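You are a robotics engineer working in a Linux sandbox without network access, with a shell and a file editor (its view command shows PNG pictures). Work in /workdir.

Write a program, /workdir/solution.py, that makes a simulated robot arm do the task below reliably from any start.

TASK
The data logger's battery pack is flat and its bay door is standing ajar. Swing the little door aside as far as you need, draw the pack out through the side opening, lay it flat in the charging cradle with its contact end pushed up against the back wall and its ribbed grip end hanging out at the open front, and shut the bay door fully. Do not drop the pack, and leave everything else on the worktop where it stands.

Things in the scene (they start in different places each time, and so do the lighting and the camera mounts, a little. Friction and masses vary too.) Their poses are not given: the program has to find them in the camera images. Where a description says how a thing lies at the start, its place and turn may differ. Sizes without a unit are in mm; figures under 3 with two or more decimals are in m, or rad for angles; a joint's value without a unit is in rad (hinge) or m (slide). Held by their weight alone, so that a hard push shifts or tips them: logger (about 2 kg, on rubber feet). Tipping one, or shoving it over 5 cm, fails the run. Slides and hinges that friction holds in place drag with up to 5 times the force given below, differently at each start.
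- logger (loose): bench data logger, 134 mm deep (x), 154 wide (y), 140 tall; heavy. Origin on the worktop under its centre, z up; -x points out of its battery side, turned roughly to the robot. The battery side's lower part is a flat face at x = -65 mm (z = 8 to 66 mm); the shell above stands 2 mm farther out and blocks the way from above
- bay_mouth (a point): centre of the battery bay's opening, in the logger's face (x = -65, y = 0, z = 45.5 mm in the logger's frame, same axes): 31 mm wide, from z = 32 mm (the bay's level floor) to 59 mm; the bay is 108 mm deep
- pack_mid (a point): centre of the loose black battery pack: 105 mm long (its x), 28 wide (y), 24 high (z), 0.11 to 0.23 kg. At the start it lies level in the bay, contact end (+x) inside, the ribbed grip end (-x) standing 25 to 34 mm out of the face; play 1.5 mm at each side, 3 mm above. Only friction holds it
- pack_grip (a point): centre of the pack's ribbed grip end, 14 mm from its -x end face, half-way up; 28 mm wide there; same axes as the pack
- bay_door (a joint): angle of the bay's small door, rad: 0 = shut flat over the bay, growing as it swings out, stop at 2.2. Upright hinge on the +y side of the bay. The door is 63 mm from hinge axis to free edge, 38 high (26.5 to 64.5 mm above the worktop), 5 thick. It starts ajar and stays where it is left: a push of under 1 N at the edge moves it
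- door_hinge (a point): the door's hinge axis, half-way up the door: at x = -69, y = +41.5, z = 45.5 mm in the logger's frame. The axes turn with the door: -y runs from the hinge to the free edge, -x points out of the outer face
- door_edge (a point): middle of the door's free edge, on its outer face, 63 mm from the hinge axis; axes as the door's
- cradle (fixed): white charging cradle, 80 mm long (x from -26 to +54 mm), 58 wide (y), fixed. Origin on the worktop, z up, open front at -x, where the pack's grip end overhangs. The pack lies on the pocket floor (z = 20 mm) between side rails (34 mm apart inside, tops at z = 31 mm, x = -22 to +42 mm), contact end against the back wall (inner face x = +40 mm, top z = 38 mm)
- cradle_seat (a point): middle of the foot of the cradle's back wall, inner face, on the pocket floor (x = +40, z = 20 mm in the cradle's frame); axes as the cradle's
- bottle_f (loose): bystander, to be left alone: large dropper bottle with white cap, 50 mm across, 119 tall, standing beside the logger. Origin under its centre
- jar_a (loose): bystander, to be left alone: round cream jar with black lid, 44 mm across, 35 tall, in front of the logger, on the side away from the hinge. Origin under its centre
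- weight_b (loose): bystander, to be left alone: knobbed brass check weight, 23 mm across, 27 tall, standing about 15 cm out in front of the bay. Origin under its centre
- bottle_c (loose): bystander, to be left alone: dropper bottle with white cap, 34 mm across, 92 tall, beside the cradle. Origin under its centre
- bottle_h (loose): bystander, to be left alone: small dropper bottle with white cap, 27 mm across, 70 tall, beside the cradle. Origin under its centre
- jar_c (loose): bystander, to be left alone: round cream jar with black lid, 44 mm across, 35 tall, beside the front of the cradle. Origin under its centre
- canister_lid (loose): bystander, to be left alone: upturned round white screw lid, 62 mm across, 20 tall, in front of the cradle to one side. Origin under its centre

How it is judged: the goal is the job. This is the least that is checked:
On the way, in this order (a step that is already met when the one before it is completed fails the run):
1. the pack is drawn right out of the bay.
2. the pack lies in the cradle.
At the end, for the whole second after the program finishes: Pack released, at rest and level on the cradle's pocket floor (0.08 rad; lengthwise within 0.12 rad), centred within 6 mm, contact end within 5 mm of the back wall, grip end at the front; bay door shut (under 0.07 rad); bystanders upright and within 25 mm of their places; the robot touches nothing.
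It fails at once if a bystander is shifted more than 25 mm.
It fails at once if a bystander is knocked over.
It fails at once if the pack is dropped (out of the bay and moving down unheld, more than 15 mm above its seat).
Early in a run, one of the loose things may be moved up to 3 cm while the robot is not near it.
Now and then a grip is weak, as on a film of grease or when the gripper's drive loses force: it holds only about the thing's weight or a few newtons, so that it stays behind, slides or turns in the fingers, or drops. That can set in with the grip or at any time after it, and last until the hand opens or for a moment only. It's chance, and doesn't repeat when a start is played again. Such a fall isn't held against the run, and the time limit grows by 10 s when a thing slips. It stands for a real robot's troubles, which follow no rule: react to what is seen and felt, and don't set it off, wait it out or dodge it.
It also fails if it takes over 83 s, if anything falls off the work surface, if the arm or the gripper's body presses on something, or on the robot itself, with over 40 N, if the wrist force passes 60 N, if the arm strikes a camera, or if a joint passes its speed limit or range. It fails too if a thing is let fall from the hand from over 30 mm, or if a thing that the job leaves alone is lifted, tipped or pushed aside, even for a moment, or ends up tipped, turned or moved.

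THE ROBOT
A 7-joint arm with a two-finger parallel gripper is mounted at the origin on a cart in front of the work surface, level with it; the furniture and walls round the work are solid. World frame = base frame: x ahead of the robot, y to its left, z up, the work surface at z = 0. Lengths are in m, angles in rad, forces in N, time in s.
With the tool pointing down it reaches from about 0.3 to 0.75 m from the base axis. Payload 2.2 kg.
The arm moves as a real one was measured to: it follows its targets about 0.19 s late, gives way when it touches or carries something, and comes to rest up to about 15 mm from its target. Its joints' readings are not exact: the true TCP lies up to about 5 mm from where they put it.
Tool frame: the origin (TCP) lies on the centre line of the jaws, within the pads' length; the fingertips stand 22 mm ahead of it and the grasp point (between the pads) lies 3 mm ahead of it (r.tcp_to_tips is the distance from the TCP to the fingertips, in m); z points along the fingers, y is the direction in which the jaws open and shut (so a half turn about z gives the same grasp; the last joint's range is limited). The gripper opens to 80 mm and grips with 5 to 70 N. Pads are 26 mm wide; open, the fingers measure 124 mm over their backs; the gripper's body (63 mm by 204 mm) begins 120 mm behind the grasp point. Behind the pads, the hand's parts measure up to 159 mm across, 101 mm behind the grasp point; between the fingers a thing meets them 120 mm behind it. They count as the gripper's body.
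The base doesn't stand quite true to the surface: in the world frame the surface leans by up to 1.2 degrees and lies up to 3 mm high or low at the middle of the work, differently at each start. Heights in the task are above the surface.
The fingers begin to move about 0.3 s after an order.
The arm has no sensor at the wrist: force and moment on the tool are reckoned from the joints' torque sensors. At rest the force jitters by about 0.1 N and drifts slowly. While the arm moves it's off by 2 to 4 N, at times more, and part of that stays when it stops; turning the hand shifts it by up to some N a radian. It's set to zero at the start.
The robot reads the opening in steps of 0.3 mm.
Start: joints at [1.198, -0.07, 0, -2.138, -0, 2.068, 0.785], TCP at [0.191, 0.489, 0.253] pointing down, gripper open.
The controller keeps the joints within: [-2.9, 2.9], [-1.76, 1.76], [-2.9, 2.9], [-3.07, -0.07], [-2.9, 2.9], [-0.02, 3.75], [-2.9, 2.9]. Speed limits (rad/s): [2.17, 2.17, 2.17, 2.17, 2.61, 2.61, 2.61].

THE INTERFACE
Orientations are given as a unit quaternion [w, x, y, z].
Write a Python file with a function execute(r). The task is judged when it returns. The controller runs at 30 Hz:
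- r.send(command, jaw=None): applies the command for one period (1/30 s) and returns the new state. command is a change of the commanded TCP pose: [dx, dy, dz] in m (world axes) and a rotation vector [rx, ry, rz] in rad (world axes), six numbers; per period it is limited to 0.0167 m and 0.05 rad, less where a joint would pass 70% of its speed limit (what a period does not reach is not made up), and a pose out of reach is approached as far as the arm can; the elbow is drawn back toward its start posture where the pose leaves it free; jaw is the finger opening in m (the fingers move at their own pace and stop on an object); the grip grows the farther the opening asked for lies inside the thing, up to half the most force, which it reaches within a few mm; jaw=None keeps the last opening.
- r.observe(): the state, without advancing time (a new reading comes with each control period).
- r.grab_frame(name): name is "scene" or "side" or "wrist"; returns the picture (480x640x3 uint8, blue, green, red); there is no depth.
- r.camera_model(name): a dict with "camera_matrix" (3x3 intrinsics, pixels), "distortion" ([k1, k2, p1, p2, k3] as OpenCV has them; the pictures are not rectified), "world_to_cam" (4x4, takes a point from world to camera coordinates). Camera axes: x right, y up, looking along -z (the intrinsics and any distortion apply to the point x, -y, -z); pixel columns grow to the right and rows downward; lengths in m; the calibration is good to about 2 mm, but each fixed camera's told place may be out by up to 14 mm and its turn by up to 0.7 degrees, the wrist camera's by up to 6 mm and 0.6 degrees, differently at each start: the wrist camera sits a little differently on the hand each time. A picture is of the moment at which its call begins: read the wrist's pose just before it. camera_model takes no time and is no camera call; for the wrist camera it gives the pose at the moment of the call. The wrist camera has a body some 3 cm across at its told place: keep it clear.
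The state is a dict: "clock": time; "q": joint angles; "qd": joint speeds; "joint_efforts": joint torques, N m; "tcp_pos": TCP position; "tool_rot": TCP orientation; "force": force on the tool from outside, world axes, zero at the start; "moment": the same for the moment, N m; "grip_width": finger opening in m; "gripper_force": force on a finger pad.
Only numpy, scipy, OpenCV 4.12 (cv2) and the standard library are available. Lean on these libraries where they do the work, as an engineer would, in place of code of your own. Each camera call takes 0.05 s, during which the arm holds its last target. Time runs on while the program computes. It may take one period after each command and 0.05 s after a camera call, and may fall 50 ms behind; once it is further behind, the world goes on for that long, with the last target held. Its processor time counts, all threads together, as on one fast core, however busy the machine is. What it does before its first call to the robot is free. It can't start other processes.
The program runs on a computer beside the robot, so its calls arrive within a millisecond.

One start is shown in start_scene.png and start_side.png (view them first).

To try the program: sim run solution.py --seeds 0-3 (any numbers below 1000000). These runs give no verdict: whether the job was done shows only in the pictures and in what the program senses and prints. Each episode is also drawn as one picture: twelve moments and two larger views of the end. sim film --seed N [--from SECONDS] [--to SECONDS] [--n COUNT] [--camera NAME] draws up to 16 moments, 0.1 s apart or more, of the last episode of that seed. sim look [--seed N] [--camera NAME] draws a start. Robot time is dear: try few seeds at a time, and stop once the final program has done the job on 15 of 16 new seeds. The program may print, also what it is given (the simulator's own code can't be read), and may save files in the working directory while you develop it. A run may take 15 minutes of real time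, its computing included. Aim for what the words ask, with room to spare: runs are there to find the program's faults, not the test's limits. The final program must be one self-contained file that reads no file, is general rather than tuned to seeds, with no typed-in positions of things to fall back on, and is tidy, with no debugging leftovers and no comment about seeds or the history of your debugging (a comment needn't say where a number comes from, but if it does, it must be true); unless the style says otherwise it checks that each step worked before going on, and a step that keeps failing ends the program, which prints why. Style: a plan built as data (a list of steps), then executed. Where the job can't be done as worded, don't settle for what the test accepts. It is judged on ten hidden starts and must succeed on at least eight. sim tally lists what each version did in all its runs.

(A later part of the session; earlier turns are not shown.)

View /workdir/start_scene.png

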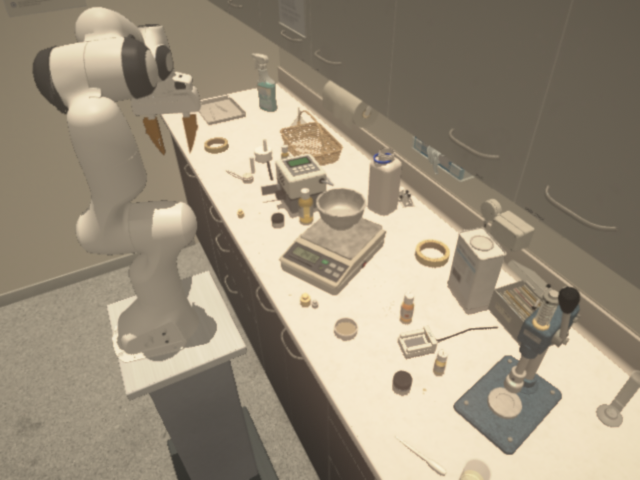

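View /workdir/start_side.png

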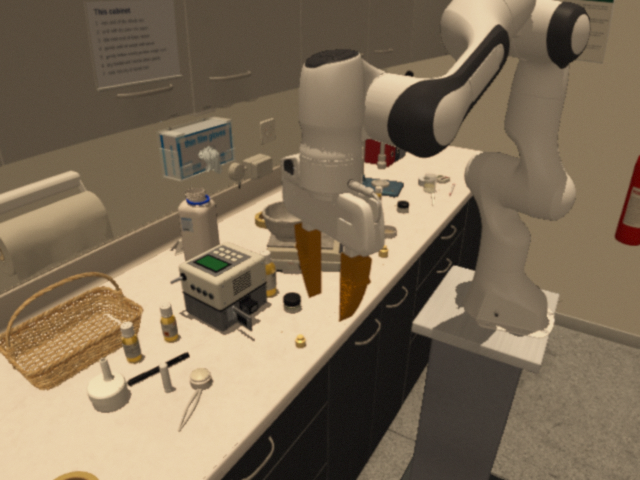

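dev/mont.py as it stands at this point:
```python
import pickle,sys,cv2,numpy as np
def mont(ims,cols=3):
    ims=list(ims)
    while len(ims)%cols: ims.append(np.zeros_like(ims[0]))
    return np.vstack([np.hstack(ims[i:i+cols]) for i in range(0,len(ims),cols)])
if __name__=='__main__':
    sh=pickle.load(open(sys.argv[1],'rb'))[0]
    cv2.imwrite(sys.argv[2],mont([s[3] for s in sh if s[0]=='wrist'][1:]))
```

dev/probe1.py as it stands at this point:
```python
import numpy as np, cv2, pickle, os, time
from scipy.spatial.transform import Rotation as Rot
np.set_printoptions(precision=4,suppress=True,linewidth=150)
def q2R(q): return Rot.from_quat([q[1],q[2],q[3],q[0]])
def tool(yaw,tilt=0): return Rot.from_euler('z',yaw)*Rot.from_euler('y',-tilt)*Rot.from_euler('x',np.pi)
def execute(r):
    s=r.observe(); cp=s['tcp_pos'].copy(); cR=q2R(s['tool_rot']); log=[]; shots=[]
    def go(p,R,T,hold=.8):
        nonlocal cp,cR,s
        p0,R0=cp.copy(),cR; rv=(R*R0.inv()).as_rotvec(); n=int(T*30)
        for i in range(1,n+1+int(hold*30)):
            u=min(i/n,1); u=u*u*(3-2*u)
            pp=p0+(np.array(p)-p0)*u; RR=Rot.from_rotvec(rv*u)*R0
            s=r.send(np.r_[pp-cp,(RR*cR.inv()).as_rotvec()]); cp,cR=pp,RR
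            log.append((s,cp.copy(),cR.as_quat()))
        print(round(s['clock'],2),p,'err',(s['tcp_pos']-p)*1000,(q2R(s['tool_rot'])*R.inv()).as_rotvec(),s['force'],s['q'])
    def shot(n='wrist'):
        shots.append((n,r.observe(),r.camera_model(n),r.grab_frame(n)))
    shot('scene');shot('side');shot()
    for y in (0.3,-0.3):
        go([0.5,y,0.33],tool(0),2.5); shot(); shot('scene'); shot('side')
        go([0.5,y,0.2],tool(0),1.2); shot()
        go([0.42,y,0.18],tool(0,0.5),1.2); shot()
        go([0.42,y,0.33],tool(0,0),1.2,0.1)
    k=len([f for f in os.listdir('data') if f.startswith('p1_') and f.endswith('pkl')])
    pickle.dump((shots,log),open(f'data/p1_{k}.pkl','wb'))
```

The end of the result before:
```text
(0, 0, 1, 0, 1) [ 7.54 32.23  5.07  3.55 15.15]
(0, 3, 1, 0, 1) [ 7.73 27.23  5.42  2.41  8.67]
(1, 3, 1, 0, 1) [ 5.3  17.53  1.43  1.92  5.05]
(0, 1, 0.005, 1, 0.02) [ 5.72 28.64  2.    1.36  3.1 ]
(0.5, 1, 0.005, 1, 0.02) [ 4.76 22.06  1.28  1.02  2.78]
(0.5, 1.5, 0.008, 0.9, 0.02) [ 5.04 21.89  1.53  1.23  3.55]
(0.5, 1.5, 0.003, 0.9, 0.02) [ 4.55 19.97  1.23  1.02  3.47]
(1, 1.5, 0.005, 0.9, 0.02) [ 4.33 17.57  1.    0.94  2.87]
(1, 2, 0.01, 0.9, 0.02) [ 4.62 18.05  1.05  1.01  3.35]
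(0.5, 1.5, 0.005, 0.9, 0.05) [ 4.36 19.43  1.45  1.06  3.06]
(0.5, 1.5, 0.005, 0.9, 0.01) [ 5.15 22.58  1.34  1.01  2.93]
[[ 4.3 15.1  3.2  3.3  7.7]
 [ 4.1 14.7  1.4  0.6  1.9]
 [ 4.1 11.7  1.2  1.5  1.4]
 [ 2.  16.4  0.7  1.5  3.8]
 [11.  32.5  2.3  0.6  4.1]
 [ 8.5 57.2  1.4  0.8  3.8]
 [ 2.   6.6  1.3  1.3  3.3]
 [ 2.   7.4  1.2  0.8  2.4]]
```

```bash
cd /workdir; cat > dev/z.py <<'E'
import pickle,cv2,numpy as np
sh=[s for s in pickle.load(open('data/p1_0.pkl','rb'))[0] if s[0]=='wrist']
sh1=[s for s in pickle.load(open('data/p1_1.pkl','rb'))[0] if s[0]=='wrist']
z=lambda im,x,y,w,h,k:cv2.resize(im[y:y+h,x:x+w],None,fx=k,fy=k,interpolation=cv2.INTER_CUBIC)
cv2.imwrite('pics/a.png',np.vstack([np.hstack([z(sh[6][3],160,250,100,120,5),z(sh[6][3],390,250,100,120,5),z(sh[5][3],205,20,125,150,4)]),np.hstack([z(sh1[6][3],150,230,125,150,4),z(sh[3][3],50,200,125,150,4),z(sh1[3][3],175,35,125,150,4)])]))
for s in (sh[6],sh1[6]):print(cv2.cvtColor(s[3],cv2.COLOR_BGR2HSV)[330,185:225:2].tolist())
E
python3 dev/z.py
```

View /workdir/pics/a.png

```text
[[20, 241, 56], [20, 241, 56], [20, 241, 56], [19, 228, 57], [19, 219, 57], [20, 237, 56], [20, 237, 57], [20, 228, 57], [20, 237, 57], [20, 228, 57], [19, 228, 57], [20, 233, 57], [19, 228, 57], [20, 237, 56], [20, 207, 58], [19, 44, 127], [20, 24, 159], [21, 26, 159], [19, 26, 159], [21, 26, 159]]
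[[19, 246, 84], [19, 237, 85], [19, 234, 84], [19, 237, 84], [19, 237, 84], [19, 237, 84], [19, 237, 84], [19, 233, 83], [16, 49, 213], [17, 46, 223], [18, 47, 224], [18, 46, 224], [18, 44, 224], [17, 46, 179], [165, 20, 25], [135, 20, 26], [0, 10, 26], [60, 19, 27], [90, 9, 27], [75, 18, 28]]
```

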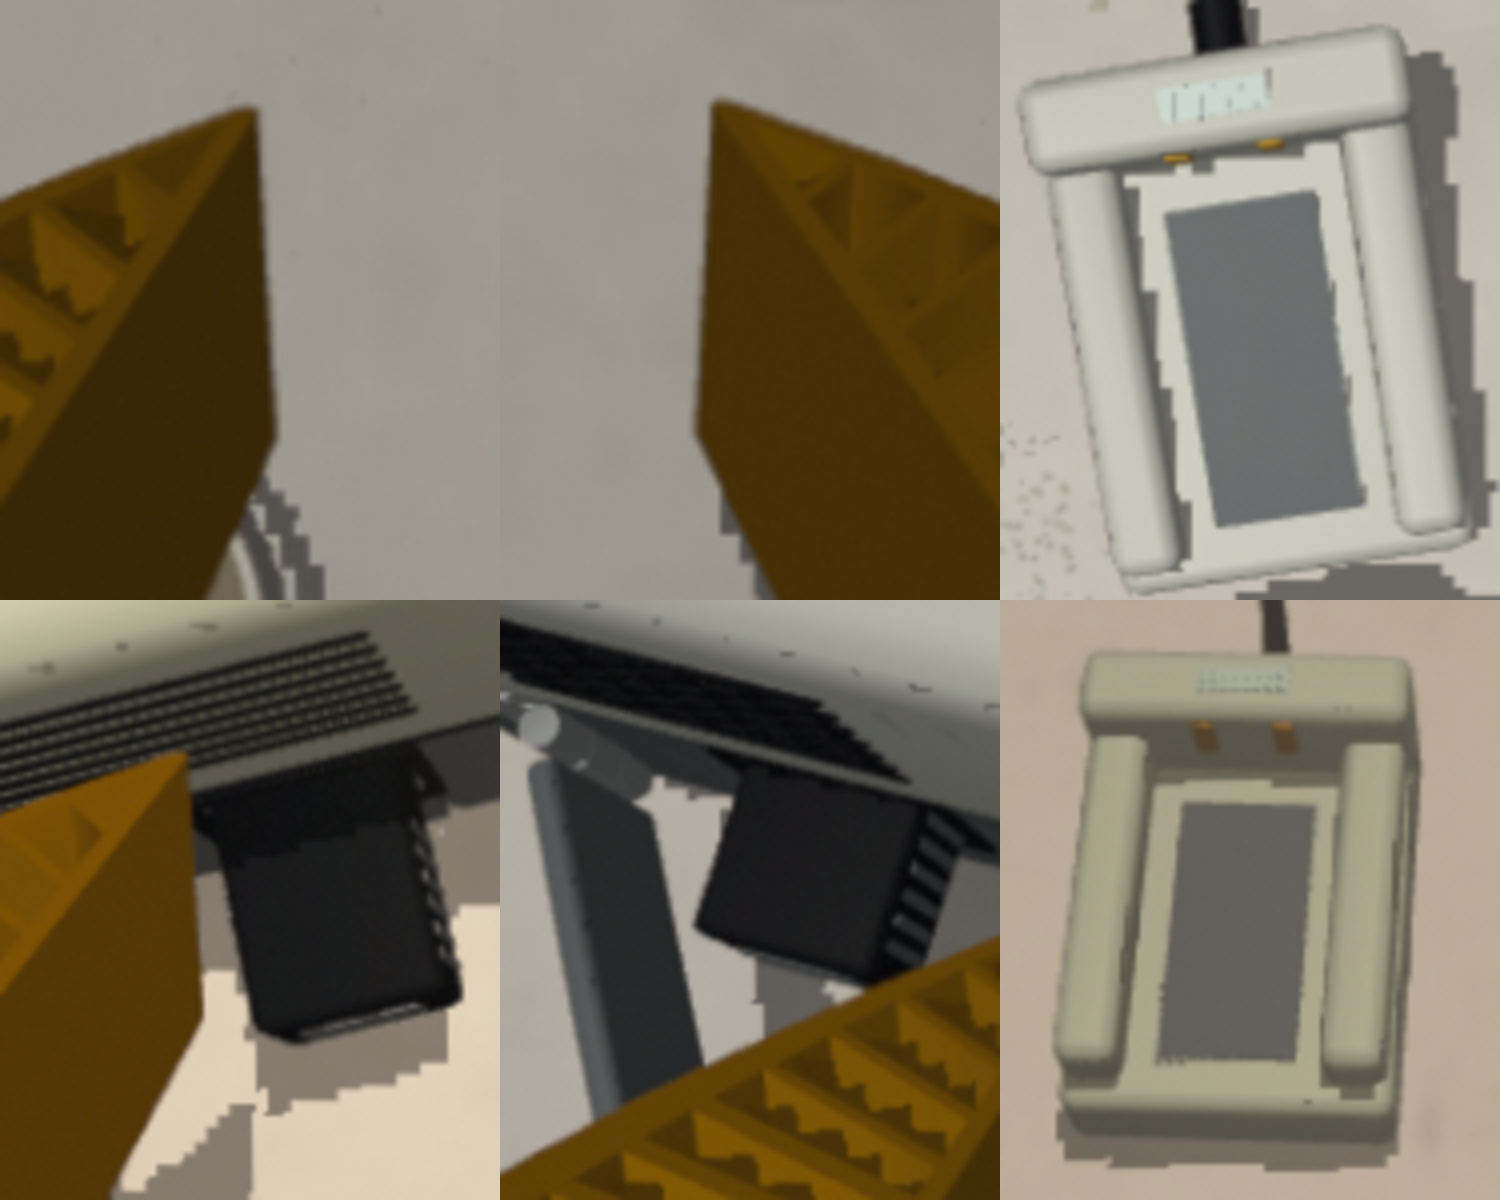

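```bash
cd /workdir; mkdir -p looks; for s in $(seq 0 19); do for c in wrist scene; do f=$(sim look --seed $s --camera $c | awk '{print $2}'); mv $f looks/${c}_$s.png; done; done
cat > dev/z.py <<'E'
import cv2,numpy as np,sys
sys.path.insert(0,'dev');from mont import mont
cv2.imwrite('pics/a.png',mont([cv2.resize(cv2.imread(f'looks/scene_{s}.png')[120:420,200:500],None,fx=1.3,fy=1.3,interpolation=cv2.INTER_CUBIC) for s in range(20)],5))
E
python3 dev/z.py
```

View /workdir/pics/a.png

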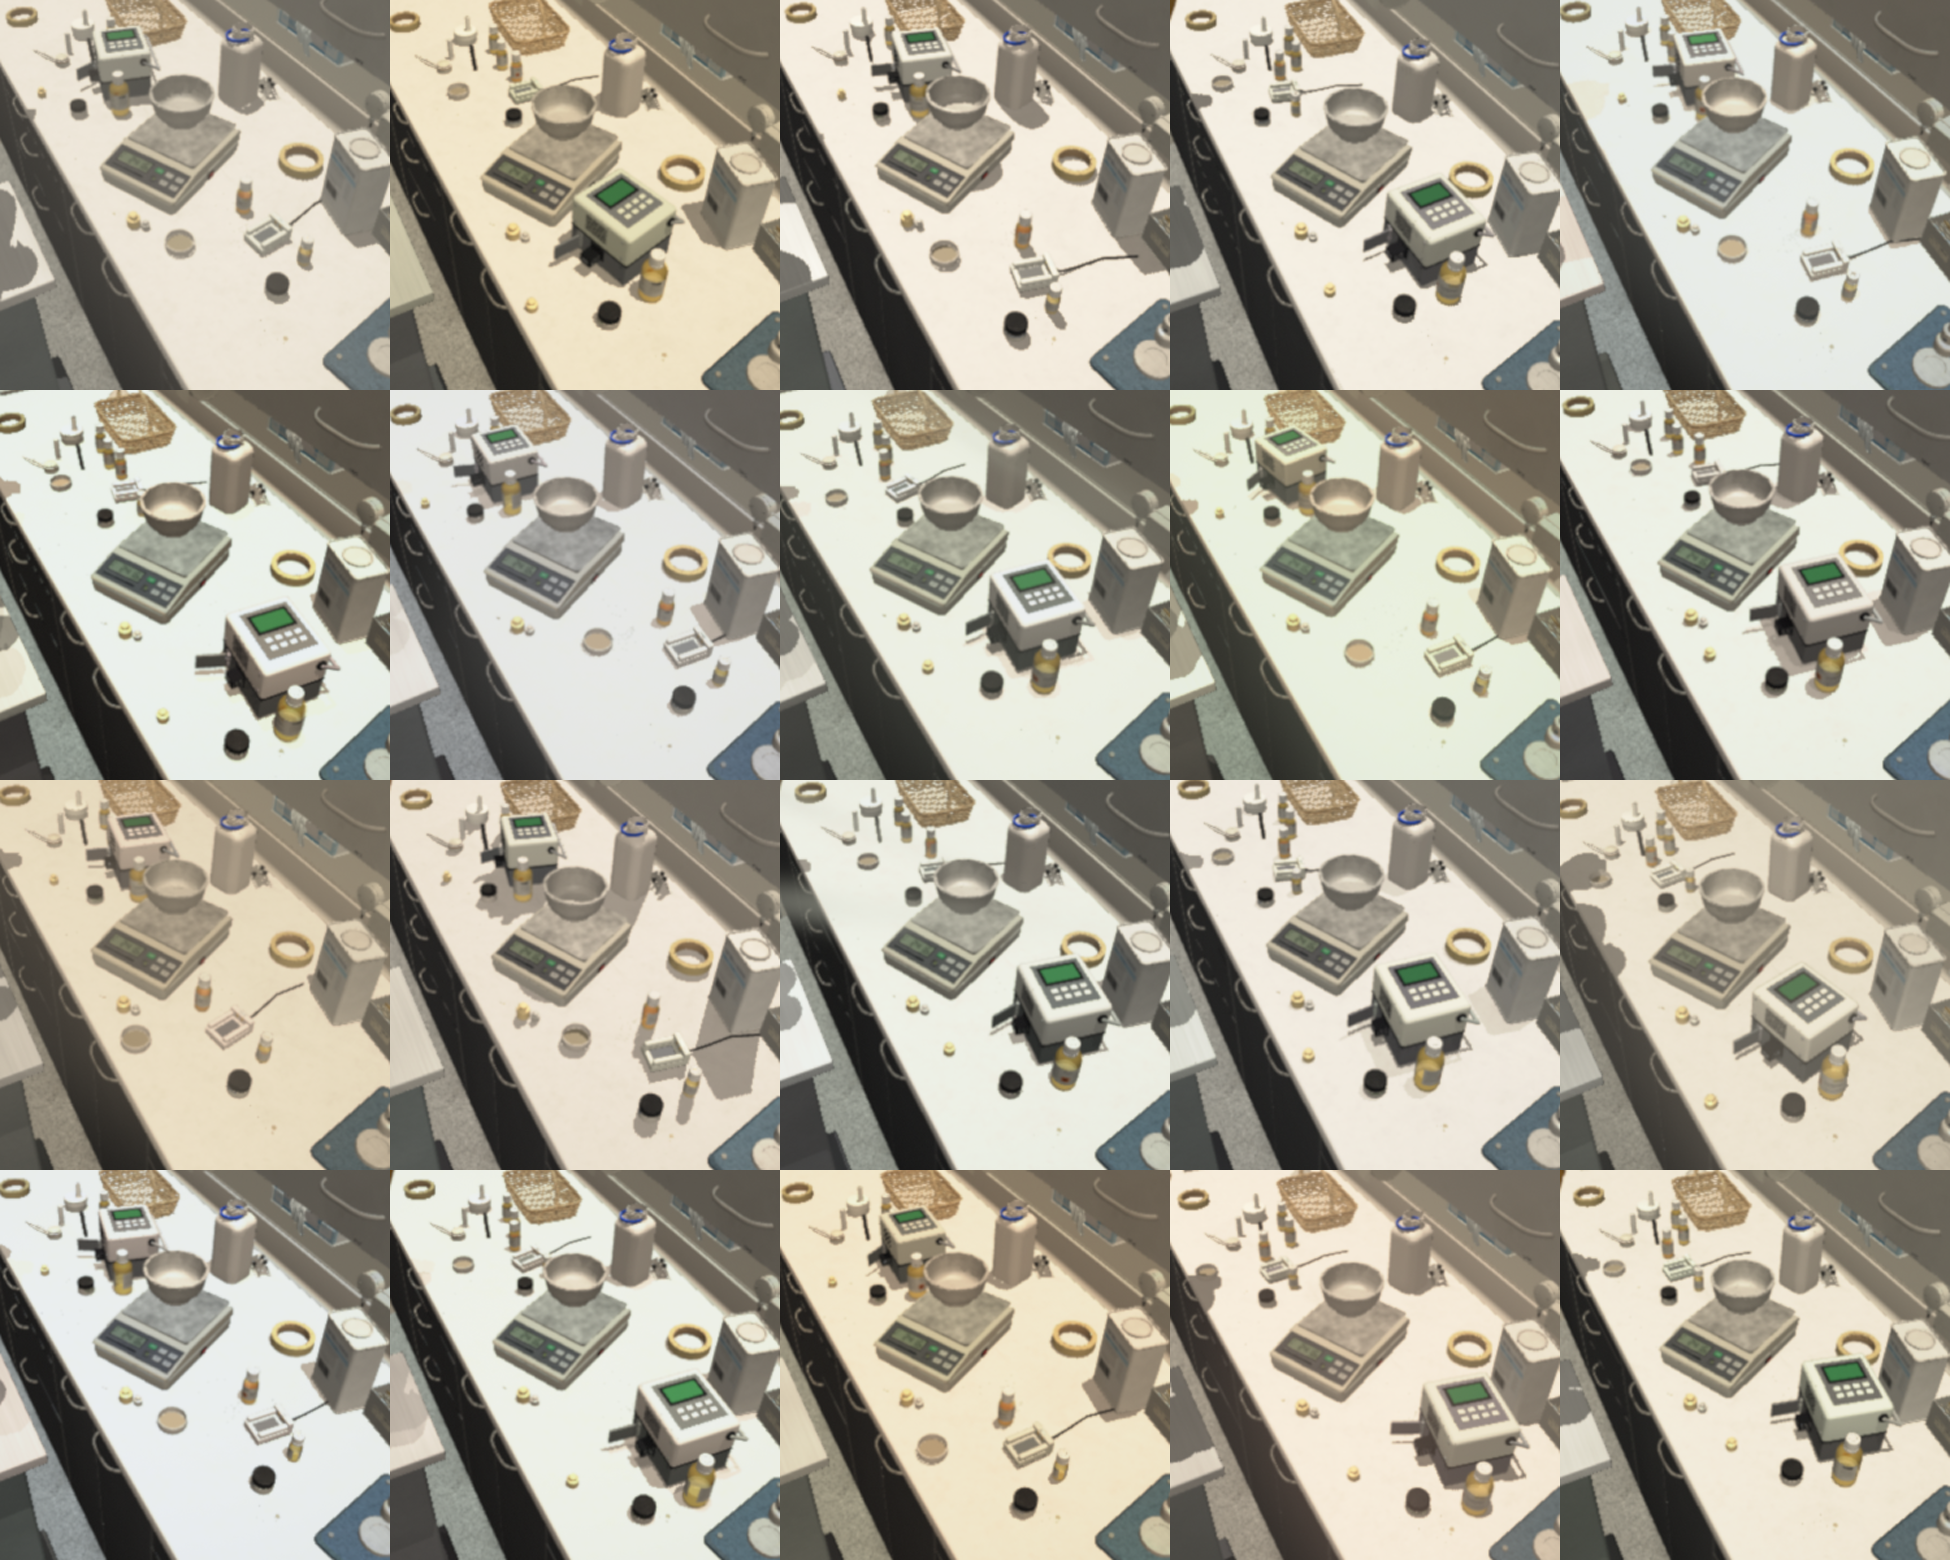

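```bash
cd /workdir; cat > dev/fing.py <<'E'
import cv2,numpy as np,pickle
from scipy.spatial.transform import Rotation as Rot
from scipy.optimize import least_squares
from scipy.ndimage import map_coordinates
np.set_printoptions(precision=2,suppress=True,linewidth=170)
n,s,m,im=pickle.load(open('data/p1_0.pkl','rb'))[0][2]
q=s['tool_rot'];T=np.eye(4);T[:3,:3]=Rot.from_quat([*q[1:],q[0]]).as_matrix();T[:3,3]=s['tcp_pos']
C=np.diag([1,-1,-1,1])@m['world_to_cam']@T;K=m['camera_matrix']
def corners(im):
    im=cv2.undistort(im,K,m['distortion']);h=cv2.cvtColor(im,cv2.COLOR_BGR2HSV)
    mask=cv2.inRange(h,(10,150,25),(30,255,255));out=[]
    cs=sorted(cv2.findContours(mask,cv2.RETR_EXTERNAL,cv2.CHAIN_APPROX_NONE)[0],key=cv2.contourArea)[-2:]
    for c,sg in zip(sorted(cs,key=lambda c:c[:,0,0].mean()),(1,-1)):
        c=c[:,0].astype(float);A=c[np.argmax(sg*c[:,0]*.5-c[:,1])];B=c[np.argmax(sg*c[:,0]+.2*c[:,1])]
        def line(sel):
            vx,vy,x,y=cv2.fitLine(c[sel].astype(np.float32),cv2.DIST_HUBER,0,.01,.01).ravel();return np.cross([x,y,1],[x+vx,y+vy,1])
        l1=line((sg*(A[0]-c[:,0])>8)&(sg*(A[0]-c[:,0])<70)&(c[:,1]<A[1]+45))
        l2=line((c[:,1]>A[1]+5)&(c[:,1]<B[1]-5)&(abs(c[:,0]-A[0])<10))
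        l3=line((c[:,1]>B[1]+6)&(c[:,1]<470)&(sg*(B[0]-c[:,0])<80))
        a=np.cross(l1,l2);b=np.cross(l2,l3);out+=[a[:2]/a[2],b[:2]/b[2],[-l1[0]/l1[1],-l3[1]/l3[0]]]
    return np.array(out)
def proj(P,C=C):
    p=(P@C[:3,:3].T+C[:3,3])@K.T;return p[:,:2]/p[:,2:]
P=np.array([[.013,-.04,.022],[-.013,-.04,.022],[.013,.04,.022],[-.013,.04,.022]]);print(proj(P).ravel())
al=[]
for i in range(20):
    c=corners(cv2.imread(f'looks/wrist_{i}.png'));print(i,c.ravel());al.append(c)
print(np.mean(al,0));
p=proj(np.array([[-.013,-.04,.022],[-.013,-.04,-.02]]));print((p[1]-p[0])[0]/(p[1]-p[0])[1])
E
python3 dev/fing.py
```

```text
[205.83 257.47 209.23 324.26 425.36 257.37 422.35 324.15]
0 [209.17 270.98 212.57 338.25  -0.4   -0.46 432.5  267.69 431.69 338.1    0.41   0.5 ]
1 [193.83 268.31 197.97 334.67  -0.37  -0.55 419.45 266.3  415.39 333.23   0.63   0.42]
2 [209.47 270.27 212.24 336.88  -0.39  -0.49 431.47 269.27 428.44 338.19   0.44   0.45]
3 [204.5  262.42 206.97 330.63  -0.36  -0.51 430.63 260.83 427.85 329.7    0.39   0.49]
4 [207.44 255.06 210.47 320.37  -0.35  -0.52 442.55 268.83 422.96 313.72   0.39   0.49]
5 [210.06 247.39 212.96 313.92  -0.33  -0.53 431.74 246.15 430.85 315.78   0.37   0.51]
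6 [207.29 266.29 210.59 334.75  -0.37  -0.49 435.16 262.84 434.28 334.1    0.4    0.5 ]
7 [199.95 264.35 203.65 331.59  -0.35  -0.54 426.33 260.77 423.65 330.1    0.41   0.46]
8 [199.69 265.53 202.86 332.57  -0.35  -0.55 425.58 264.08 422.41 334.14   0.44   0.43]
9 [152.24 288.   233.1  288.    -0.33  -0.48 477.49 289.8  538.17 537.57   0.43   0.49]
10 [197.23 267.08 200.6  332.91  -0.37  -0.53 416.11 263.88 413.57 331.05   0.43   0.42]
11 [213.62 269.99 216.61 336.18  -0.39  -0.49 434.45 269.18 430.75 337.06   0.44   0.45]
12 [200.7  259.51 204.   327.68  -0.34  -0.53 430.61 257.81 426.96 327.48   0.4    0.49]
13 [212.54 262.69 215.8  330.04  -0.37  -0.48 439.81 262.44 437.51 331.35   0.39   0.49]
14 [208.18 268.51 211.34 335.3   -0.38  -0.47 465.16 291.92 422.07 317.26   0.48   0.48]
15 [150.58 278.79 176.21 341.7   -0.38  -0.51 472.13 307.19 420.47 345.16   0.47   0.48]
16 [187.2  295.05 189.75 361.56   0.    -0.49 486.47 338.4  449.5  362.52   0.45   0.5 ]
17 [200.74 253.77 203.37 323.02  -0.33  -0.56 429.86 253.32 427.34 324.92   0.4    0.47]
18 [206.58 272.39 209.23 340.88  -0.39  -0.49 433.7  272.05 430.75 342.27   0.42   0.46]
19 [169.89 271.85 161.5  365.62  -0.4   -0.3  420.83 261.83 418.37 331.84   0.44   0.42]
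[[197.04 267.91]
 [204.59 332.83]
 [ -0.35  -0.5 ]
 [439.1  271.73]
 [432.65 342.78]
 [  0.43   0.47]]
-0.5274113619141725
```

```bash
cd /workdir; cat > dev/core.py <<'E'
import cv2
import numpy as np
from scipy.optimize import least_squares
from scipy.spatial.transform import Rotation

cv2.setNumThreads(1)
MM = 1e-3
RATE = 30


# ---------------------------------------------------------------- poses (4x4 matrices)

def pose(x=0.0, y=0.0, z=0.0, yaw=0.0, pitch=0.0, roll=0.0):
    T = np.eye(4)
    T[:3, :3] = Rotation.from_euler("ZYX", [yaw, pitch, roll]).as_matrix()
    T[:3, 3] = x, y, z
    return T


def hand_pose(x, y, z, tilt):
    """Hand pointing down and, by `tilt`, toward +x; the jaws close along y."""
    return pose(x, y, z, pitch=-tilt, roll=np.pi)


def apply(T, points):
    return np.asarray(points) @ T[:3, :3].T + T[:3, 3]


def twist(a, b):
    """The shift and the turn (world axes) that take pose a to pose b."""
    turn = Rotation.from_matrix(b[:3, :3] @ a[:3, :3].T).as_rotvec()
    return np.r_[b[:3, 3] - a[:3, 3], turn]


def moved(T, change):
    out = T.copy()
    out[:3, 3] += change[:3]
    out[:3, :3] = Rotation.from_rotvec(change[3:]).as_matrix() @ T[:3, :3]
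    return out


def yaw_of(T):
    return np.arctan2(T[1, 0], T[0, 0])


inv = np.linalg.inv


# ---------------------------------------------------------------- the arm

class Arm:
    """Smooth moves, with a servo that makes up for the joints' friction and sag."""

    LINKS = [(0, .333, 0), (0, 0, -90), (0, .316, 90), (.0825, 0, 90),
             (-.0825, .384, -90), (0, 0, 90), (.088, 0, 90)]      # a, d, alpha
    DEADBAND = np.array([.003, .003, .003, .006, .016, .018, .018])
    LAG = 6                                                       # periods

    def __init__(self, robot):
        self.robot = robot
        self.state = robot.observe()
        self.command = self.tcp
        self.targets = [self.tcp] * (self.LAG + 3)
        self.trim = np.zeros(6)
        self.jaw = None
        self.log = []

    @property
    def tcp(self):
        T = np.eye(4)
        T[:3, :3] = Rotation.from_quat(self.state["tool_rot"], scalar_first=True).as_matrix()
        T[:3, 3] = self.state["tcp_pos"]
        return T

    @property
    def target(self):
        return self.targets[-1]

    def jacobian(self):
        T, columns = np.eye(4), []
        for (a, d, alpha), q in zip(self.LINKS, self.state["q"]):
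            ca, sa, c, s = np.cos(np.radians(alpha)), np.sin(np.radians(alpha)), np.cos(q), np.sin(q)
            T = T @ [[c, -s, 0, a], [s * ca, c * ca, -sa, -d * sa], [s * sa, c * sa, ca, d * ca], [0, 0, 0, 1]]
            columns.append(T[:3, 2:])
        axes, origins = np.transpose(columns, (2, 0, 1))
        return np.hstack([np.cross(axes, self.state["tcp_pos"] - origins), axes]).T

    def step(self, target, stiff=True):
        """One control period toward `target`. Unless `stiff`, the arm gives way to what it touches."""
        speed = twist(self.target, target) * RATE
        self.targets = self.targets[1:] + [target]
        tcp = self.tcp
        error = np.mean([twist(tcp, T) for T in self.targets[:5:2]], axis=0)
        J = self.jacobian()
        J_inv = np.linalg.pinv(J)
        offset = J @ (self.DEADBAND * np.tanh(J_inv @ (error / 0.005 + speed / 0.03)))
        if stiff:
            offset += 0.7 * error
            if np.linalg.norm(twist(self.targets[0], target)[:3]) < 12 * MM:
                bound = np.repeat([3 * MM, 0.01], 3)
                self.trim = np.clip(self.trim + np.clip(error, -bound, bound) * 1.8 / RATE, -3 * bound, 3 * bound)
        change = twist(self.command, moved(target, offset + self.trim))
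        change /= max(1, np.linalg.norm(change[:3]) / 0.016, np.linalg.norm(change[3:]) / 0.048)
        self.command = moved(self.command, change)
        self.state = self.robot.send(change, self.jaw)
        self.log.append((self.state, target, self.command, error))

    def move(self, goal, speed=0.25):
        start = self.target
        change = twist(start, goal)
        distance = max(np.linalg.norm(change[:3]), 0.3 * np.linalg.norm(change[3:]))
        n = int(RATE * max(distance / speed, 2.2 * np.sqrt(distance))) + 1
        for u in np.arange(1, n + 1) / n:
            self.step(moved(start, change * u * u * (3 - 2 * u)))

    def settle(self, tolerance=1 * MM, timeout=1.5):
        for i in range(int(timeout * RATE)):
            self.step(self.target)
            error = twist(self.tcp, self.target)
            if i > 6 and np.linalg.norm(error[:3]) < tolerance and np.linalg.norm(error[3:]) < 8 * tolerance:
                break


# ---------------------------------------------------------------- pictures

class View:
    """An undistorted picture and the camera that took it."""

    def __init__(self, image, model, tcp=None):
        self.K = model["camera_matrix"]
        self.image = cv2.undistort(image, self.K, model["distortion"])
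        self.to_camera = np.diag([1.0, -1.0, -1.0, 1.0]) @ model["world_to_cam"]
        self.tcp = tcp
        self.gray = cv2.cvtColor(self.image, cv2.COLOR_BGR2GRAY).astype(np.float32)

    def project(self, points):
        p = apply(self.to_camera, points) @ self.K.T
        return p[..., :2] / p[..., 2:]

    def on_plane(self, pixel, z):
        T = inv(self.to_camera)
        ray = T[:3, :3] @ np.linalg.solve(self.K, [*pixel, 1.0])
        return T[:3, 3] + ray * (z - T[2, 3]) / ray[2]

    def plan(self, frame, size, step):
        """The picture laid onto the xy plane of `frame`: x along the columns, y along the rows."""
        H = self.K @ (self.to_camera @ frame)[:3][:, [0, 1, 3]] @ np.diag([step, step, 1])
        return cv2.warpPerspective(self.image, H, size, flags=cv2.INTER_LINEAR | cv2.WARP_INVERSE_MAP)
E
cat > dev/z.py <<'E'
import cv2,numpy as np,sys,pickle
sys.path.insert(0,'dev');from mont import mont;from core import *
o=[]
for k in (0,1):
    sh=pickle.load(open(f'data/p1_{k}.pkl','rb'))[0]
    for n,s,m,im in sh:
        v=View(im,m);h=cv2.cvtColor(v.image,cv2.COLOR_BGR2HSV)
        c=max(cv2.findContours(cv2.inRange(h,(50,90,40),(85,255,255)),0,1)[0],key=cv2.contourArea,default=None)
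        if c is not None and len(c)>20:
            P=np.array([v.on_plane(p,.14)[:2] for p in c[:,0]]);print(k,n,cv2.minAreaRect((P*1000).astype(np.float32)))
    for i,z in ((3,.14 if k==0 else .02),(8,.02 if k==0 else .14)):
        n,s,m,im=sh[i];y=.3 if i==3 else -.3
        o.append(View(im,m).plan(pose(.3,y-.2,z),(800,800),.0005))
cv2.imwrite('pics/a.png',mont(o,2))
E
python3 dev/z.py
```

View /workdir/pics/a.png

```text
0 side ((538.4540405273438, 420.8589782714844), (39.732025146484375, 70.3613510131836), 76.56537628173828)
0 wrist ((552.6783447265625, 409.18463134765625), (38.399600982666016, 71.43707275390625), 75.99513244628906)
0 side ((538.289794921875, 421.390625), (39.16604232788086, 69.3377914428711), 75.20763397216797)
0 wrist ((549.5468139648438, 411.1817932128906), (37.423675537109375, 73.26074981689453), 76.32869720458984)
0 wrist ((548.0576171875, 418.3950500488281), (39.47311019897461, 60.24866485595703), 76.50362396240234)
0 wrist ((451.24090576171875, -94.4450454711914), (9.719728469848633, 16.344703674316406), 25.990938186645508)
0 side ((538.473388671875, 421.19989013671875), (38.891048431396484, 69.7900619506836), 75.20764923095703)
1 scene ((528.9882202148438, -202.07754516601562), (69.810791015625, 38.97873306274414), 12.706184387207031)
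1 scene ((528.97509765625, -202.65890502929688), (69.35559844970703, 38.5557746887207), 13.608972549438477)
1 side ((516.3053588867188, -204.56838989257812), (69.05171203613281, 39.27894592285156), 16.67138671875)
1 wrist ((519.7327270507812, -206.61349487304688), (69.49763488769531, 37.3032341003418), 14.45297908782959)
1 scene ((528.9609985351562, -202.3003387451172), (69.63251495361328, 38.669952392578125), 12.863251686096191)
1 side ((516.2672119140625, -204.87445068359375), (71.59152221679688, 38.225128173828125), 15.626482009887695)
1 wrist ((519.3494262695312, -203.77081298828125), (69.97933959960938, 37.32448196411133), 14.27884292602539)
1 wrist ((518.1981811523438, -203.7592010498047), (68.2387924194336, 36.70874786376953), 14.277029991149902)
```

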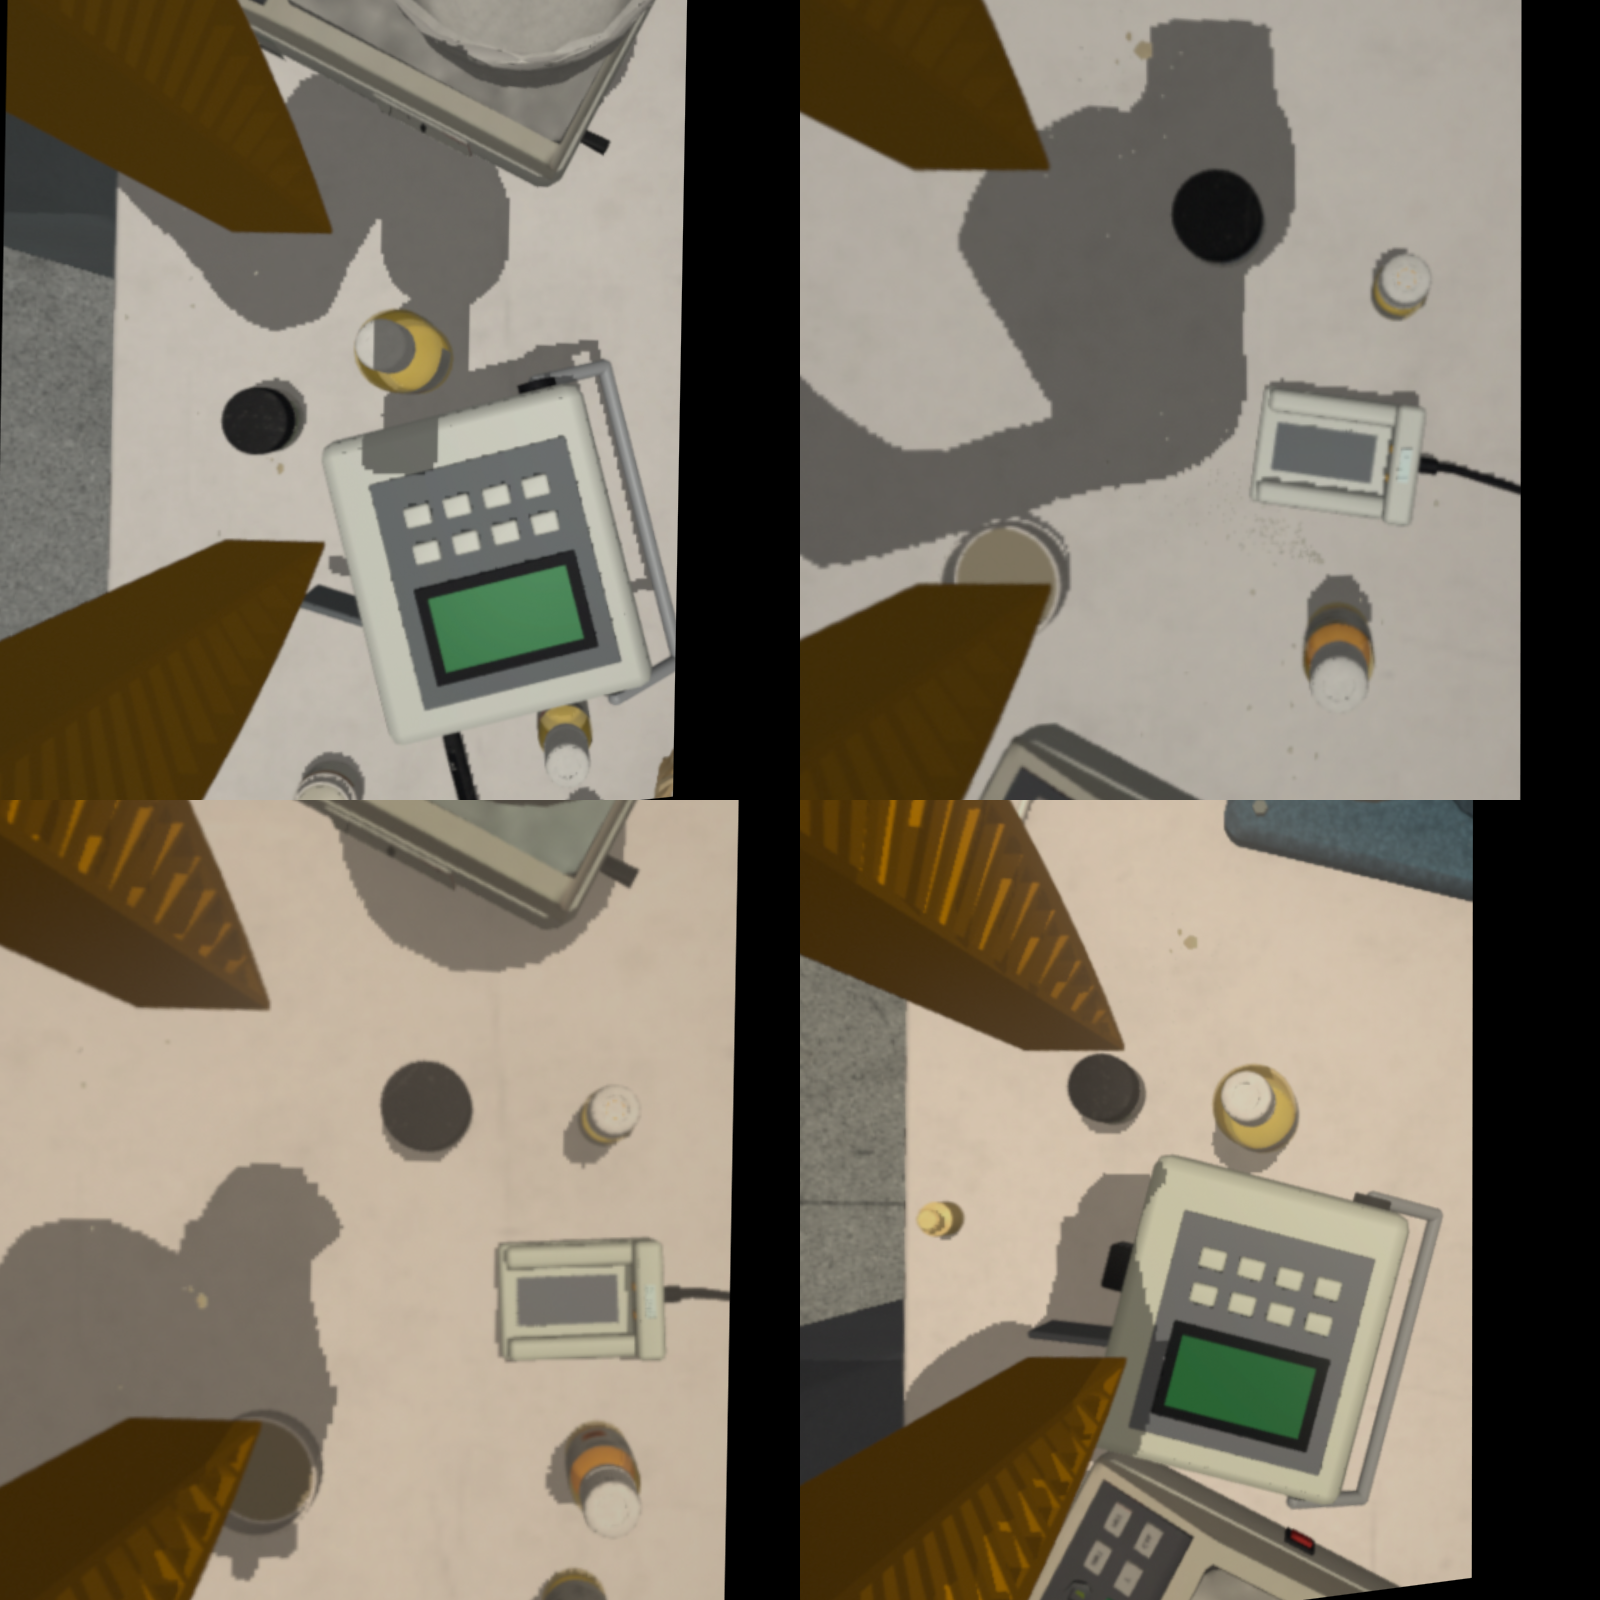

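```bash
cd /workdir; cat > dev/vis.py <<'E'
from core import *
import itertools

def outline(x0, x1, y0, y1, z):
    """The four edges of a level rectangle, anticlockwise from above: the inside is on their left."""
    corners = np.array([[x0, y0, z], [x1, y0, z], [x1, y1, z], [x0, y1, z]]) * MM
    return np.stack([corners, np.roll(corners, -1, axis=0)], axis=1)


def fit_edges(images, lines, start, spread, reaches=(10, 4, 2.5), samples=16):
    """Fit parameters so that straight edges fall on the steps in brightness in the images.

    lines(parameters) gives for each image the edges' end pixels, each edge running with its dark
    side on the left. Returns the parameters and each edge's share of points that found a step."""
    start = np.asarray(start, float)
    logs = [np.log(cv2.GaussianBlur(image, (0, 0), 0.7) + 8) for image in images]
    along = np.linspace(0.08, 0.92, samples)[:, None]

    def normals(ends):
        d = ends[..., 1, :] - ends[..., 0, :]
        return d[..., ::-1] * [-1, 1] / np.linalg.norm(d, axis=-1, keepdims=True)

    def misses(x):
        ends = np.array(lines(x))
        return np.einsum("vesk,vek->ves", found - ends[:, :, :1], normals(ends))

    x = start
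    for reach in reaches:
        ends = np.array(lines(x))
        points = ends[:, :, :1] * (1 - along) + ends[:, :, 1:] * along
        across = np.arange(-reach - 1, reach + 1.1, 0.25)
        grid = (points[..., None, :] + normals(ends)[:, :, None, None] * across[:, None]).astype(np.float32)
        profiles = np.array([cv2.remap(image, g.reshape(-1, len(across), 2), None, cv2.INTER_LINEAR,
                                       borderValue=np.nan).reshape(g.shape[:-1]) for image, g in zip(logs, grid)])
        level = np.nan_to_num(np.exp(profiles))
        slope = level[..., 8:] - level[..., :-8]
        contrast = np.nan_to_num(profiles[..., 8:] - profiles[..., :-8])
        peak = np.zeros(slope.shape, bool)
        peak[..., 1:-1] = (slope[..., 1:-1] >= slope[..., :-2]) & (slope[..., 1:-1] > slope[..., 2:])
        merit = peak * np.minimum(contrast, 0.4) * np.exp(-(across[4:-4] / reach) ** 2)
        best = merit.argmax(axis=-1)
        seen = merit.max(axis=-1) > 0.04
        found = points + normals(ends)[:, :, None] * across[4:-4][best][..., None]
        scale = reach / 6

        def residuals(u):
            m = misses(start + u * spread)[seen] / scale
            return np.r_[np.sign(m) * np.sqrt(np.log1p(m * m)), u]

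        x = start + least_squares(residuals, (x - start) / spread, method="lm", max_nfev=6 * (len(x) + 1),
                                  diff_step=None, ftol=1e-3).x * spread
    return x, (seen & (np.abs(misses(x)) < 1.0)).mean(axis=-1)


def finger_edges(width, tip=1.2, taper=0.2):
    """Outline of the fingertips as the wrist camera sees them, in the tool frame."""
    half = width / 2 / MM
    left = np.array([[-13, -half, -15], [-13, -half, 22], [13, -half, 22],
                     [13, -half - tip, 22], [13, -half - tip - 25 * taper, -3]]) * MM
    edges = left[[[0, 1], [1, 2], [3, 4]]]
    return np.concatenate([edges, edges[:, ::-1] * [1, -1, 1]])


def find_screen(view):
    step, corner = 2 * MM, pose(0.3, -0.7, 0.14)
    b, g, r = cv2.split(view.plan(corner, (300, 700), step).astype(np.float32))
    green = (g - np.maximum(r, b)) / (g + 20)
    _, peak, _, centre = cv2.minMaxLoc(cv2.blur(green, (15, 15)))
    contours, _ = cv2.findContours((green > peak / 2).astype(np.uint8), cv2.RETR_EXTERNAL, cv2.CHAIN_APPROX_NONE)
    blob = max(contours, key=lambda c: cv2.pointPolygonTest(c, centre, True))
    (x, y), (w, h), angle = cv2.minAreaRect(blob)
    yaw = (np.radians(angle + 90 * (h > w)) + np.pi / 2) % np.pi - np.pi / 2
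    print('screen',peak,w*2,h*2,yaw)
    return corner @ pose(x * step, y * step, -0.14, yaw) @ pose(0, -0.028)


def find_label(view):
    step = 2 * MM
    corner = pose(*view.on_plane((320, 200), 0.02) - [0.2, 0.25, 0])
    plan = np.log(cv2.cvtColor(view.plan(corner, (200, 250), step), cv2.COLOR_BGR2GRAY).astype(np.float32) + 8)
    pattern = np.ones((160, 160), np.float32)
    pattern[56:104, 30:130] = 0
    out = []
    for degrees in range(-42, 43, 6):
        M = cv2.getRotationMatrix2D((79.5, 79.5), -degrees, 1)
        template = cv2.resize(cv2.warpAffine(pattern, M, (160, 160), borderValue=1), (40, 40), interpolation=cv2.INTER_AREA)[6:-6, 3:-3]
        _, score, _, (x, y) = cv2.minMaxLoc(cv2.matchTemplate(plan, template, cv2.TM_CCOEFF_NORMED))
        out.append((score, corner @ pose((x + 16.5) * step, (y + 13.5) * step, -0.02, np.radians(degrees)) @ pose(-0.008)))
    s,T=max(out, key=lambda o: o[0]); print('label',s)
    return T
E
cat > dev/probe2.py <<'E'
import sys,os,pickle
sys.path.insert(0,'/workdir/dev')
from vis import *
np.set_printoptions(precision=3,suppress=True,linewidth=150)
def execute(r):
    arm=Arm(r);shots=[]
    def shot(tag,n='wrist'):
        arm.state=s=r.observe();m=r.camera_model(n);im=r.grab_frame(n);shots.append((tag,s,m,im));return View(im,m,arm.tcp)
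    def go(T,**k):
        arm.move(T,**k);t=arm.state['clock'];arm.settle();print(f"{t:.1f} +{arm.state['clock']-t:.2f}",twist(arm.tcp,T)*1000,arm.state['q'],arm.state['force'])
    L=find_screen(shot('scene','scene'));print(L[:3,3],yaw_of(L))
    def logger():
        go(L@hand_pose(-.1,0,.27,.2));L2=find_screen(shot('L'));print(L2[:3,3],yaw_of(L2))
        for x,y,z,t,w in [(-.02,0,.22,0,0),(-.04,-.04,.24,.1,.6),(-.04,.04,.24,.1,-.6),(-.13,0,.19,.6,0),(-.15,0,.2,.75,0),(-.13,.01,.12,.4,0)]:
            go(L2@pose(x,y,z,w)@hand_pose(0,0,0,t));shot('L')
        arm.jaw=0
        go(L2@hand_pose(-.14,-.01,.09,.4));arm.settle(1e-5,.7);shot('Lc');arm.jaw=.08
        arm.move(L2@hand_pose(-.12,0,.27,.2))
    def cradle():
        go(pose(L[0,3]-.06,-L[1,3])@hand_pose(0,0,.27,.2));C=find_label(shot('C'));print(C[:3,3],yaw_of(C))
        for x,y,z,t,w in [(-.0,0,.13,0,0),(-.03,-.02,.14,.1,.7),(-.03,.02,.14,.1,-.7),(-.08,0,.13,.7,0),(-.06,0,.07,.4,0)]:
            go(C@pose(x,y,z,w)@hand_pose(0,0,0,t));shot('C')
        arm.move(C@hand_pose(-.08,0,.27,.2))
    for f in ((logger,cradle) if L[1,3]>0 else (cradle,logger)): f()
    k=len([f for f in os.listdir('data') if f.startswith('p2_')])
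    pickle.dump((shots,arm.log),open(f'data/p2_{k}.pkl','wb'))
E
cat > dev/z.py <<'E'
import sys,pickle
sys.path.insert(0,'dev');from vis import *
for k,(i,j) in enumerate(((3,8),(8,3))):
    sh=pickle.load(open(f'data/p1_{k}.pkl','rb'))[0]
    for a in (0,i): T=find_screen(View(sh[a][3],sh[a][2]));print(T[:3,3],yaw_of(T))
    T=find_label(View(sh[j][3],sh[j][2]));print(T[:3,3],yaw_of(T))
for s in range(20): find_screen(View(cv2.imread(f'looks/scene_{s}.png'),sh[0][2]))
E
python3 dev/z.py
```

```text
screen 0.27506110072135925 41.37809753417969 72.02853393554688 -0.29145674917243536
[0.56261487 0.41938289 0.        ] -0.2914567491724353
screen 0.31045275926589966 38.32062530517578 71.30547332763672 -0.24497859603810035
[0.54573841 0.38195381 0.        ] -0.24497859603810035
label 0.8023903965950012
[ 5.54159692e-01 -2.73996391e-01  1.73472348e-17] 0.1047197551196598
screen 0.3731846213340759 71.48992156982422 40.840267181396484 0.23554499702201004
[ 0.53540737 -0.22969733  0.        ] 0.23554499702201004
screen 0.3956848084926605 69.85025787353516 37.350486755371094 0.244978679261884
[ 0.52649688 -0.23398748  0.        ] 0.244978679261884
label 0.7695730328559875
[5.73087229e-01 3.50491296e-01 1.73472348e-17] 0.0
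screen 0.27316659688949585 39.64302062988281 71.74333953857422 -0.2662520599837075
screen 0.3731846213340759 71.48992156982422 40.840267181396484 0.23554499702201004
screen 0.3137524724006653 40.69548416137695 72.26956939697266 -0.2662520599837075
screen 0.32907673716545105 38.0 68.0 0.0
screen 0.32701388001441956 43.06026077270508 72.88688659667969 -0.2573236792711624
screen 0.3826911151409149 40.01679992675781 71.52323913574219 -0.09065986246069535
screen 0.28670409321784973 40.74909591674805 72.01004791259766 -0.049958372046850386
screen 0.3171766400337219 39.939186096191406 71.44400787353516 -0.12435497552070451
screen 0.29358986020088196 67.03372192382812 37.90092468261719 0.14189706781824563
screen 0.3443762958049774 41.360904693603516 73.1056900024414 -0.1746722085244441
screen 0.195713073015213 35.41019821166992 68.88011932373047 -0.24497859603810035
screen 0.3287630081176758 40.95386505126953 70.96662902832031 -0.30587883173965036
screen 0.3460075557231903 42.40095520019531 72.65093994140625 -0.21406062736282472
screen 0.32943350076675415 41.42854309082031 72.00675201416016 -0.16514874446632088
screen 0.22400256991386414 67.81818389892578 36.61198806762695 0.18534793916246062
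screen 0.33331337571144104 41.48288345336914 72.80109405517578 -0.2782996681230081
screen 0.3726503551006317 40.68339157104492 71.19593811035156 -0.12435497552070451
screen 0.361093133687973 39.1114387512207 71.3421630859375 -0.09065986246069535
screen 0.25603917241096497 35.410194396972656 66.93983459472656 -0.24497859603810035
screen 0.36269184947013855 40.146583557128906 70.76505279541016 -0.27094681351135375
```

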